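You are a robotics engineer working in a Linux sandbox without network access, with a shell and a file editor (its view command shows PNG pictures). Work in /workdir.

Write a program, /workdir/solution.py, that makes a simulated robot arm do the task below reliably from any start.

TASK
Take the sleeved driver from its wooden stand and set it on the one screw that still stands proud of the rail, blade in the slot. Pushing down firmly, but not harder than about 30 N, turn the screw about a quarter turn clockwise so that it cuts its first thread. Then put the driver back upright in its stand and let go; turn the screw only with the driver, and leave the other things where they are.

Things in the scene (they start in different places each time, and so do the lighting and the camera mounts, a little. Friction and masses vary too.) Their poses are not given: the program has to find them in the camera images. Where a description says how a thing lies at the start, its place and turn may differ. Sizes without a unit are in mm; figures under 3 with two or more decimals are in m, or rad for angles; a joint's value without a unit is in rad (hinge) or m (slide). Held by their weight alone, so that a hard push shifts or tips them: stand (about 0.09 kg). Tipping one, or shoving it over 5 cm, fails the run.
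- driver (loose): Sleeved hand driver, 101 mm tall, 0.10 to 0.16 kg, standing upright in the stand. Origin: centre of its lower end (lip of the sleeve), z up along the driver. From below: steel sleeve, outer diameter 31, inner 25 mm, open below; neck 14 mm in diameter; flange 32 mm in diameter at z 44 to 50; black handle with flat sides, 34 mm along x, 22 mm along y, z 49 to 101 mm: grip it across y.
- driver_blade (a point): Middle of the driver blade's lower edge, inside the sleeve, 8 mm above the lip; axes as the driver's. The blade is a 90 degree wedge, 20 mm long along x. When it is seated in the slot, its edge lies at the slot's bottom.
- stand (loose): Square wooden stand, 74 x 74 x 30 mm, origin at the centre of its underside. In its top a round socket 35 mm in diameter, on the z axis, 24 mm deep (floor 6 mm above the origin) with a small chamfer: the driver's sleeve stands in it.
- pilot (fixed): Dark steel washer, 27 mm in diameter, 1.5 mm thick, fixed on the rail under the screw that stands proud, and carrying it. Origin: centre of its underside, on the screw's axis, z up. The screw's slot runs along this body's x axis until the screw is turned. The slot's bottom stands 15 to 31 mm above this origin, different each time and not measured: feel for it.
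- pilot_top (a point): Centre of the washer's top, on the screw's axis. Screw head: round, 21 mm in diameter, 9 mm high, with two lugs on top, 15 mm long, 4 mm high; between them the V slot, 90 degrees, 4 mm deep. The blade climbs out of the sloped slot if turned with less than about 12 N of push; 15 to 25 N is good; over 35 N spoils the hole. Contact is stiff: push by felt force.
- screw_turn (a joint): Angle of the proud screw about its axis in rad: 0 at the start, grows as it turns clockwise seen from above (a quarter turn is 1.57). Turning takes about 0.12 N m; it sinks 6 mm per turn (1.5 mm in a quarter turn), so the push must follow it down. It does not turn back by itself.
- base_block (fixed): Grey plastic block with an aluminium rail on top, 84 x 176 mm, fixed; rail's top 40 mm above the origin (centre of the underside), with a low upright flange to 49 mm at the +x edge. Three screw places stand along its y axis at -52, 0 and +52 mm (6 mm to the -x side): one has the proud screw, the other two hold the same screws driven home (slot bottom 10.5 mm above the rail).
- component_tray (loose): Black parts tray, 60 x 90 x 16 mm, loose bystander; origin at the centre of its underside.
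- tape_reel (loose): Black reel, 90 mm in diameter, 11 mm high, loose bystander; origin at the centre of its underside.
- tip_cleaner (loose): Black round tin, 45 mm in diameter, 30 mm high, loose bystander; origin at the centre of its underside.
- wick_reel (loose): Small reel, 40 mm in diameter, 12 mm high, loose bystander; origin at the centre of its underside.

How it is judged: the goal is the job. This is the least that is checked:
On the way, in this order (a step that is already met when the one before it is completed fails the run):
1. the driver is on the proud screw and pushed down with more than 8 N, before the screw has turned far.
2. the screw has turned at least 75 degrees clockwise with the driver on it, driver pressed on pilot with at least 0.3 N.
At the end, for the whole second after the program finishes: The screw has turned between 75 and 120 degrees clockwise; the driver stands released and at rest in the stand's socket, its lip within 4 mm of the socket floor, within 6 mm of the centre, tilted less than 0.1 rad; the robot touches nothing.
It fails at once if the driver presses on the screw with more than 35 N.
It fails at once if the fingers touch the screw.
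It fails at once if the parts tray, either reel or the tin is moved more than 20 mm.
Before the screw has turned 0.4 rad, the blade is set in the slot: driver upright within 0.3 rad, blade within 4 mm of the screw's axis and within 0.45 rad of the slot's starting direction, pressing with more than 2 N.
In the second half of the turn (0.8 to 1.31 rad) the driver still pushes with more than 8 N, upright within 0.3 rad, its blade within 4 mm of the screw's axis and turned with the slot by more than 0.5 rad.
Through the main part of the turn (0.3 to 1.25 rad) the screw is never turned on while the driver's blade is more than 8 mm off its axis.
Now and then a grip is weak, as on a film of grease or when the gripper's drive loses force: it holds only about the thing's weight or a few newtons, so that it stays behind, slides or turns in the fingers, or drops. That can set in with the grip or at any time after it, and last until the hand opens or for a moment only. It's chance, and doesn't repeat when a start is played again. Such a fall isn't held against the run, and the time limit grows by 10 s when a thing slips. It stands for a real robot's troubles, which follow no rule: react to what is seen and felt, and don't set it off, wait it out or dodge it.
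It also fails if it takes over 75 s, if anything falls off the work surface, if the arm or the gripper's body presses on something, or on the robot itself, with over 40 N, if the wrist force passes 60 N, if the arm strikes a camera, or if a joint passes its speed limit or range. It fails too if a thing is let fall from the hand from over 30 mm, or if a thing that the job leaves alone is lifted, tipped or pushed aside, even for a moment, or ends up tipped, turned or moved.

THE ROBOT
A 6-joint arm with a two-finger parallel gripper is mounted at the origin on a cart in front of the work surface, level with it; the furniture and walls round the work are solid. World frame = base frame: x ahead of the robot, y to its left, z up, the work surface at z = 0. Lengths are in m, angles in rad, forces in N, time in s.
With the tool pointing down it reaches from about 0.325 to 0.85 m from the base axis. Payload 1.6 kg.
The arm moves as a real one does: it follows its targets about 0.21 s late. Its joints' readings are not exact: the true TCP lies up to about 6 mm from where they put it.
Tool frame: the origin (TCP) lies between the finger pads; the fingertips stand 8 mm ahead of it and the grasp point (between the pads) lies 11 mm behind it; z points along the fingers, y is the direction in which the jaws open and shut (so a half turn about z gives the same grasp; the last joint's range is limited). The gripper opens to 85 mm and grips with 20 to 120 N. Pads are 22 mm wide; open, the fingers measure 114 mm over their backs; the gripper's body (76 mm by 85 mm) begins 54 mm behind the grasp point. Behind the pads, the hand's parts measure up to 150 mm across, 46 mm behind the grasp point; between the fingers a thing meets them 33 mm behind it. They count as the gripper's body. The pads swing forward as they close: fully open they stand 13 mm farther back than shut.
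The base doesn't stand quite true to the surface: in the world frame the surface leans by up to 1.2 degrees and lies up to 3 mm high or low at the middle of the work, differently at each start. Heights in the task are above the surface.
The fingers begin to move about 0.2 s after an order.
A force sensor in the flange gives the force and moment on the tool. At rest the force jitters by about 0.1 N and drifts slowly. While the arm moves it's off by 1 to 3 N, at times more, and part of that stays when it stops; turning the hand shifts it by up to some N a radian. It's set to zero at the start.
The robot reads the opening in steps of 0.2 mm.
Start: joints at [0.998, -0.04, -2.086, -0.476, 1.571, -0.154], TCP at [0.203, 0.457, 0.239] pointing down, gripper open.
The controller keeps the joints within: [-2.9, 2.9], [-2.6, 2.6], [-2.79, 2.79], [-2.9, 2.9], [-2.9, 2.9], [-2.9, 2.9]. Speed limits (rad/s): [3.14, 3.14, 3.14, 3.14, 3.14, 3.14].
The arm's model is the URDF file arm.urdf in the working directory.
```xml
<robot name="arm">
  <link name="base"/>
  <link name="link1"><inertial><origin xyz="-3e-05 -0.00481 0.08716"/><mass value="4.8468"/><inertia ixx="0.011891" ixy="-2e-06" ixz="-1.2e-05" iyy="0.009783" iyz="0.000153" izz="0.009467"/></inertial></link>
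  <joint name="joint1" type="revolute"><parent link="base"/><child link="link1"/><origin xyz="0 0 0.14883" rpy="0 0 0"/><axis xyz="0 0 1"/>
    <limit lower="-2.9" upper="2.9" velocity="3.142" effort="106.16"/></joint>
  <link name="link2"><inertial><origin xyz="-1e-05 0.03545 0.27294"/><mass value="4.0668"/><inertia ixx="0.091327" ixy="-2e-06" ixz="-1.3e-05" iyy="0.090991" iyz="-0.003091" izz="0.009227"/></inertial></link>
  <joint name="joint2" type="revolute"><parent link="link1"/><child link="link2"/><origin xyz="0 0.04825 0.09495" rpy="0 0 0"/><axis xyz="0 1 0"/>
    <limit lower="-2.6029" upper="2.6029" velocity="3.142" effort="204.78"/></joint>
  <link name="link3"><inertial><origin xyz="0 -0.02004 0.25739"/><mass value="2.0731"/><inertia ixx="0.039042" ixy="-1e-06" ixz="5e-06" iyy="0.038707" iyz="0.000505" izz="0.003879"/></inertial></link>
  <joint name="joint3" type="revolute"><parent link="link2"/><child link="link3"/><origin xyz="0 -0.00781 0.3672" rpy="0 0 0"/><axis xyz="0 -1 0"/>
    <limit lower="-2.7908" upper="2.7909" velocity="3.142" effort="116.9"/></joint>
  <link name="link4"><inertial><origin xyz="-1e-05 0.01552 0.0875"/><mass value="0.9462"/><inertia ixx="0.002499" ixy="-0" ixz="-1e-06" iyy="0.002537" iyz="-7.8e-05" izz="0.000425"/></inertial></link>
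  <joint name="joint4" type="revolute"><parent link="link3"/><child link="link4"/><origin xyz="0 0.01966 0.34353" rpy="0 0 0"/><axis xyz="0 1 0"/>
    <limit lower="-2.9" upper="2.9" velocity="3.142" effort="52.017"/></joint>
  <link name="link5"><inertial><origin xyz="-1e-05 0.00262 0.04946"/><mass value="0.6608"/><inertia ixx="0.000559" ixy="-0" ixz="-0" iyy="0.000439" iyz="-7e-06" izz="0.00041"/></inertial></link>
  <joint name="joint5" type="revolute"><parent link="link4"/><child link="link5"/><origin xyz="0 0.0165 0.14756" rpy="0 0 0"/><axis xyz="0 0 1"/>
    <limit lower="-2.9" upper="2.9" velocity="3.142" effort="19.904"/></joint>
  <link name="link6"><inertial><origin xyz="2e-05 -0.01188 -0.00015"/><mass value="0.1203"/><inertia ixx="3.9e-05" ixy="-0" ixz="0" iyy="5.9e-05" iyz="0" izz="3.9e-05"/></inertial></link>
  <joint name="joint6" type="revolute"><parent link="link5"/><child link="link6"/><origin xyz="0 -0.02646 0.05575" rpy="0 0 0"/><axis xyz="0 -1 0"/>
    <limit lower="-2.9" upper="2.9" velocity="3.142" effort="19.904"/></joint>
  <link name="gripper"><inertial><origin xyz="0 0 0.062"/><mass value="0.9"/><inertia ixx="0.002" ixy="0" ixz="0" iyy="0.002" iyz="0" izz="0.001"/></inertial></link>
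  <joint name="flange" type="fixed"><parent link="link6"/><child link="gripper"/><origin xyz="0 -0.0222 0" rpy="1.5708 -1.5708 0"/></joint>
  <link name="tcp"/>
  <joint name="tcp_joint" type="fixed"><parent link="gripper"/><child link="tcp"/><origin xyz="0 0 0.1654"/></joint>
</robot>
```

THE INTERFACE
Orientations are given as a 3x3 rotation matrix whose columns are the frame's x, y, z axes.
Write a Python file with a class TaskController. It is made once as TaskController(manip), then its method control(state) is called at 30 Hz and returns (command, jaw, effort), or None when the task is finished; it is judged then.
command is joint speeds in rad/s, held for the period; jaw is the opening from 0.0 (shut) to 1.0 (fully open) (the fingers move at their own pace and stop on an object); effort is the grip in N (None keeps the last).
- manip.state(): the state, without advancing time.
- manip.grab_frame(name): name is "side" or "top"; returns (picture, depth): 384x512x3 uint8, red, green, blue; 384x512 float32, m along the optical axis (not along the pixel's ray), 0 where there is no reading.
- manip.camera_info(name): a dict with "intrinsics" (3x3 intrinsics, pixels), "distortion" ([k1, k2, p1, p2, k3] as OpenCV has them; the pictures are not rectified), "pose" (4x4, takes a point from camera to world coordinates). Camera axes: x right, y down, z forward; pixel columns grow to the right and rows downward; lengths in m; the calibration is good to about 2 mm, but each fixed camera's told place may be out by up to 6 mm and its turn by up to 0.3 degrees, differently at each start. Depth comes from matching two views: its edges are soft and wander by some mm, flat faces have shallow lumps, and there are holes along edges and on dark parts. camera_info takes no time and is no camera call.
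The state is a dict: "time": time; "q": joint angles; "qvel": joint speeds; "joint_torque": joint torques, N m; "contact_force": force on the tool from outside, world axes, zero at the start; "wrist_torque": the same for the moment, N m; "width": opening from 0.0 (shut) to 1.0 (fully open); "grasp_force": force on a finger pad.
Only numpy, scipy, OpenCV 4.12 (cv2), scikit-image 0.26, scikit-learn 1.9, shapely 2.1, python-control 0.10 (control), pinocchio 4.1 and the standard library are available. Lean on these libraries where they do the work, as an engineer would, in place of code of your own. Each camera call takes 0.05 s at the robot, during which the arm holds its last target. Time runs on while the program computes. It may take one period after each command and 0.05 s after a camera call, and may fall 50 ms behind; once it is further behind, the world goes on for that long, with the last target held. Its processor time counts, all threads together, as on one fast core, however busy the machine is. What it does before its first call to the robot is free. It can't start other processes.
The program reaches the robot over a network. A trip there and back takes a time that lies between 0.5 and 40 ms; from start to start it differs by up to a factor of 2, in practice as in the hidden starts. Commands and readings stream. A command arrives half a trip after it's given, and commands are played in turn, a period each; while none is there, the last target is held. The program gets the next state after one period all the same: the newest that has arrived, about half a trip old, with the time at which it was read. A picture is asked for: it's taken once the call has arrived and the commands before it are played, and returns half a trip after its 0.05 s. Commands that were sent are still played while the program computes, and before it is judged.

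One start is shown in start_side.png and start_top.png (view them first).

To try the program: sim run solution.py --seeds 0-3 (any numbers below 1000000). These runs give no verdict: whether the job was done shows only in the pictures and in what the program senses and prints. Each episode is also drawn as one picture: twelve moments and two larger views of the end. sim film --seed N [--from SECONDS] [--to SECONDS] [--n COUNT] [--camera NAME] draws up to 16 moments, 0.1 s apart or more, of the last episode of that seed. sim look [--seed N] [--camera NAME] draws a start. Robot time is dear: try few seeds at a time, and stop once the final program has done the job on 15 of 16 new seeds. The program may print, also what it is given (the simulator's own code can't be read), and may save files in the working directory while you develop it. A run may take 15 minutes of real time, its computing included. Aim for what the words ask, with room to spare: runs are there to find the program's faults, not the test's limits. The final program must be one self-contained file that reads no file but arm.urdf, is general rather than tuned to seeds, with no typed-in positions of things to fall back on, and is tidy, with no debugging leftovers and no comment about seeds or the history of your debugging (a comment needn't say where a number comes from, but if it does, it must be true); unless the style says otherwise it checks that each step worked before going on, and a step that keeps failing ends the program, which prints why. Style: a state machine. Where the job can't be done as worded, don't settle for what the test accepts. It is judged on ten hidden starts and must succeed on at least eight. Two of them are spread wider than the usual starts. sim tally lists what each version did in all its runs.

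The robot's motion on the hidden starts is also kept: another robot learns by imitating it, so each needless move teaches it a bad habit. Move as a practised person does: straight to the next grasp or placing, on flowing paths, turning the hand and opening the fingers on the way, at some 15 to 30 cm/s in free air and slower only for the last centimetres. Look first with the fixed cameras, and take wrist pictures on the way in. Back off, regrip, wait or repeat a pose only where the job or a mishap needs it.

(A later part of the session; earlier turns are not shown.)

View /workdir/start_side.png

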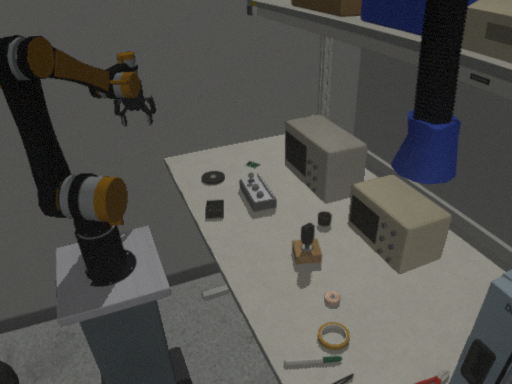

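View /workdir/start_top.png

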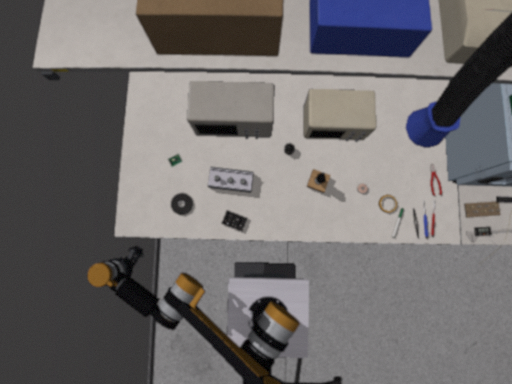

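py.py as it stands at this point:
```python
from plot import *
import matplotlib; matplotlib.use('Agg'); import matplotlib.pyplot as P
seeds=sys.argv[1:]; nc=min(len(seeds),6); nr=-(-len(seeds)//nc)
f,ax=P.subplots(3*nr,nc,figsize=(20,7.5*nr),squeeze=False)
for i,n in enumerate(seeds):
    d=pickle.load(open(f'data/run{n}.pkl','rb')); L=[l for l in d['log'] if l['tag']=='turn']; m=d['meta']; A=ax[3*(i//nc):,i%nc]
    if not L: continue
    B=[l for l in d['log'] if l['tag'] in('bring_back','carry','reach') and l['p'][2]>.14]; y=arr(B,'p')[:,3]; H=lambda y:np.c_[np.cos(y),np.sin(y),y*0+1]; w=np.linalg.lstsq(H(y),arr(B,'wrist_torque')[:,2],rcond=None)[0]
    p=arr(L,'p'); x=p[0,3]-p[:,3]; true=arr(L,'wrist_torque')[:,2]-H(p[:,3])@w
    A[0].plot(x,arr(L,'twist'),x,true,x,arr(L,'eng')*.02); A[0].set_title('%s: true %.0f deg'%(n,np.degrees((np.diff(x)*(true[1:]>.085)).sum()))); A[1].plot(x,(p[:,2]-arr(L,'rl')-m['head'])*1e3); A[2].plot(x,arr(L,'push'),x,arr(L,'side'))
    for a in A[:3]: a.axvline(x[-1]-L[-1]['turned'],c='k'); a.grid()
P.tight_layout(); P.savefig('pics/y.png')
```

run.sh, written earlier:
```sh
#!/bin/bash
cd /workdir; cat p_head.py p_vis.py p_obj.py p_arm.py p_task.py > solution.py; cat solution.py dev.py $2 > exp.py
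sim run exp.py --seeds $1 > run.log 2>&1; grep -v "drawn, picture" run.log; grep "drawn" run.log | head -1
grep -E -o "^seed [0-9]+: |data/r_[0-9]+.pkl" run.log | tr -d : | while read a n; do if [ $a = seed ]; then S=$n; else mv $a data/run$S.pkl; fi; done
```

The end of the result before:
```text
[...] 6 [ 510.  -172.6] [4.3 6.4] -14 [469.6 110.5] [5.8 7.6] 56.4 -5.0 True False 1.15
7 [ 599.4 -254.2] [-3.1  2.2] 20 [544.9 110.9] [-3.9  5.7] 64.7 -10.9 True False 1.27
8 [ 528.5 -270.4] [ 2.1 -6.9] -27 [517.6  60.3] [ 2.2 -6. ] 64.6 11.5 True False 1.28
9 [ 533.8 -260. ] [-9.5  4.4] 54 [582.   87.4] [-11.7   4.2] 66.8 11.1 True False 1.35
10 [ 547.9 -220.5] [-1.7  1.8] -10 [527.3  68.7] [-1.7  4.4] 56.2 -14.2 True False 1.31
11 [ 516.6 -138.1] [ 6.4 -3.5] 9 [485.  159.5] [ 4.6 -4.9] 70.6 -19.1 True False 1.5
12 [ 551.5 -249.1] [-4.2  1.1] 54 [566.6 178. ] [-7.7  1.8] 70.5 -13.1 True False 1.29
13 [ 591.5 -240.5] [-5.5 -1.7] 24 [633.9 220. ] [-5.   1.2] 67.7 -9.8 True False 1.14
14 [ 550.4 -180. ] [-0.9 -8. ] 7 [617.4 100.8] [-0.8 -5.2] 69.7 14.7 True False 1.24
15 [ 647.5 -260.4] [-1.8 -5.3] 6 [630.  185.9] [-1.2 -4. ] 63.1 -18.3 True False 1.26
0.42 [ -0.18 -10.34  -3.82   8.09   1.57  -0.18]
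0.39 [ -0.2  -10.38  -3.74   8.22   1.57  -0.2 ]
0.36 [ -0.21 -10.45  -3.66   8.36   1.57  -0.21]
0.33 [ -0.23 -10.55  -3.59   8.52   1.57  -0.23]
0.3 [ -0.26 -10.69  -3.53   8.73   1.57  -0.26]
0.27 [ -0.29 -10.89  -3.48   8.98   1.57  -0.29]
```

```bash
cd /workdir; python3 - <<'E'
exec(open('p_head.py').read()+open('p_arm.py').read())
np.set_printoptions(precision=2,suppress=True)
a=Arm(); a.begin(np.array([0.998,-0.04,-2.086,-0.476,1.571,-0.154]),np.eye(4)); a.lean*=0; q=a.q
for u in np.linspace(0,1,50): q=a.solve(a.target*(1-u)+u*np.array([.42,0,.14,0]),q)
for x in np.arange(.42,.24,-.03): q=a.solve(np.array([x,0,.14,0]),q); print(round(x,2),q)
E
./run.sh 0,3,6,9,17,18 | cut -c1-200; python3 py.py 0 3 6 9 17 18
```

View /workdir/pics/y.png

```text
0.42 [-0.18 -0.05 -2.47 -0.84  1.57 -0.18]
0.39 [-0.2  -0.15 -2.54 -0.83  1.57 -0.2 ]
0.36 [-0.21 -0.25 -2.62 -0.79  1.57 -0.21]
0.33 [-0.23 -0.38 -2.69 -0.73  1.57 -0.23]
0.3 [-0.26 -0.54 -2.75 -0.64  1.57 -0.26]
0.27 [-0.29 -0.74 -2.8  -0.49  1.57 -0.29]
seed 0: ran (53.33 s, 0.32 s of it while the program computed)
  peaks (forces smoothed over 0.04 s; joint_speed as a share of its limit): {'wrist_N': 26.08, 'joint_speed': 0.53}
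  printed:
      7.6 held [3.05 1.53 0.03]
      9.9 seat depth -1.63 yaw 0.04
      15.6 turned 0.0 0.0 slot-block -2.09 offset 1.76 sank 0.0
      19.9 held [1.6  2.65 0.18]
      22.3 seat depth -4.75 yaw 0.75
      28.0 turned 50.8 0.0 slot-block -0.62 offset 2.13 sank 0.87
      30.5 held [ 1.15 -3.03  0.34]
      35.3 seat depth -14.85 yaw -1.51
      37.0 turned 25.11 0.0 slot-block -1.18 offset -2.34 sank 1.44
      39.6 held [ 0.27 -4.34  0.76]
      43.4 seat depth -14.75 yaw -1.61
      44.5 turned 15.37 1.0 slot-block -1.19 offset -1.71 sank 0.97
      50.5 inserted 5.98
    Done: screw turned by about 91 degrees, driver back in its stand.
    data/r_85649.pkl look@0.0 reach@0.6 grip@4.2 carry@4.8 aim@7.6 seat@8.2 turn@9.9 reset_blade@15.9 aim@19.9 seat@20.5 turn@22.3 reset_blade@28.3 aim@30.5 seat@31.1 turn@35.3 reset_blade@37.3 aim@39
      turn: push max 27.7, side max 7.7, twist med 0.007
      held: width 21.0..21.0 force 88..93
seed 3: ran (21.6 s, 0.29 s of it while the program computed)
  peaks (forces smoothed over 0.04 s; joint_speed as a share of its limit): {'wrist_N': 18.37, 'joint_speed': 0.68}
  printed:
      7.2 held [ 0.34 -3.11 -1.17]
      9.8 seat depth -4.0 yaw 0.0
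      13.1 turned 90.57 1.0 slot-block 0.45 offset -0.86 sank 1.34
      18.8 inserted 5.98
    Done: screw turned by about 91 degrees, driver back in its stand.
    data/r_8127721.pkl look@0.0 reach@0.6 grip@4.1 carry@4.7 aim@7.2 seat@7.7 turn@9.8 bring_back@13.4 insert@16.2 release@18.8 leave@19.2
      turn: push max 19.7, side max 4.1, twist med 0.139
      held: width 21.0..21.0 force 88..90
seed 6: ran (21.51 s, 0.23 s of it while the program computed)
  peaks (forces smoothed over 0.04 s; joint_speed as a share of its limit): {'wrist_N': 22.4, 'joint_speed': 0.53}
  printed:
      7.2 held [-0.71 -2.21  0.62]
      9.3 seat depth -3.67 yaw -0.0
      13.2 turned 91.21 1.0 slot-block 0.25 offset -2.05 sank 1.33
      18.7 inserted 5.97
    Done: screw turned by about 91 degrees, driver back in its stand.
    data/r_892798.pkl look@0.0 reach@0.6 grip@4.2 carry@4.7 aim@7.2 seat@7.7 turn@9.3 bring_back@13.5 insert@16.1 release@18.7 leave@19.1
      turn: push max 23.9, side max 4.2, twist med 0.114
      held: width 21.0..21.0 force 87..90
seed 9: ran (23.28 s, 0.24 s of it while the program computed)
  peaks (forces smoothed over 0.04 s; joint_speed as a share of its limit): {'wrist_N': 18.41, 'joint_speed': 0.66}
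  printed:
      7.8 held [ 0.48  4.5  -0.34]
      9.8 seat depth -1.54 yaw 0.0
      14.7 turned 91.32 1.0 slot-block 0.26 offset 1.94 sank 1.39
      20.5 inserted 5.96
    Done: screw turned by about 91 degrees, driver back in its stand.
    data/r_534085.pkl look@0.0 reach@0.6 grip@4.5 carry@5.0 aim@7.8 seat@8.3 turn@9.8 bring_back@14.9 insert@17.9 release@20.5 leave@20.9
      turn: push max 20.4, side max 7.5, twist med 0.116
      held: width 21.0..21.0 force 88..90
seed 17: ran (46.2 s, 0.36 s of it while the program computed)
  peaks (forces smoothed over 0.04 s; joint_speed as a share of its limit): {'wrist_N': 20.95, 'joint_speed': 0.66}
  printed:
      21.3 held [-6.91 -1.62 -6.  ]
      23.7 seat depth -5.05 yaw 0.0
      28.8 turned 91.02 1.0 slot-block -0.52 offset -0.52 sank 1.35
      34.8 inserted 29.09
      34.8 realign [-5.61  2.58 29.36]
      38.9 inserted 29.95
      38.9 realign [ 0.15 -0.07 29.69]
      43.4 inserted 7.46
    Done: screw turned by about 91 degrees, driver back in its stand.
    data/r_9660047.pkl look@0.0 reach@0.6 grip@4.5 carry@5.0 set_back@5.3 release@7.6 regrip@8.0 grip@8.7 carry@9.2 set_back@9.9 release@16.9 regrip@17.3 grip@18.0 carry@18.5 aim@21.3 seat@21.9 turn@2
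      turn: push max 22.1, side max 3.7, twist med 0.142
      held: width 21.0..21.8 force 8..94
seed 18: ran (24.66 s, 0.28 s of it while the program computed)
  peaks (forces smoothed over 0.04 s; joint_speed as a share of its limit): {'wrist_N': 22.36, 'joint_speed': 0.63}
  printed:
      7.9 held [0.12 3.17 1.37]
      10.3 seat depth -5.8 yaw 0.0
      15.7 turned 90.66 1.0 slot-block -0.5 offset -0.4 sank 1.37
      21.9 inserted 5.98
    Done: screw turned by about 91 degrees, driver back in its stand.
    data/r_9497480.pkl look@0.0 reach@0.6 grip@4.6 carry@5.2 aim@7.9 seat@8.5 turn@10.3 bring_back@16.0 insert@19.2 release@21.9 leave@22.3
      turn: push max 24.0, side max 4.2, twist med 0.006
      held: width 21.0..21.0 force 88..91
6 run
seed 0 drawn, picture: /workdir/pics/film_45_0.png
```

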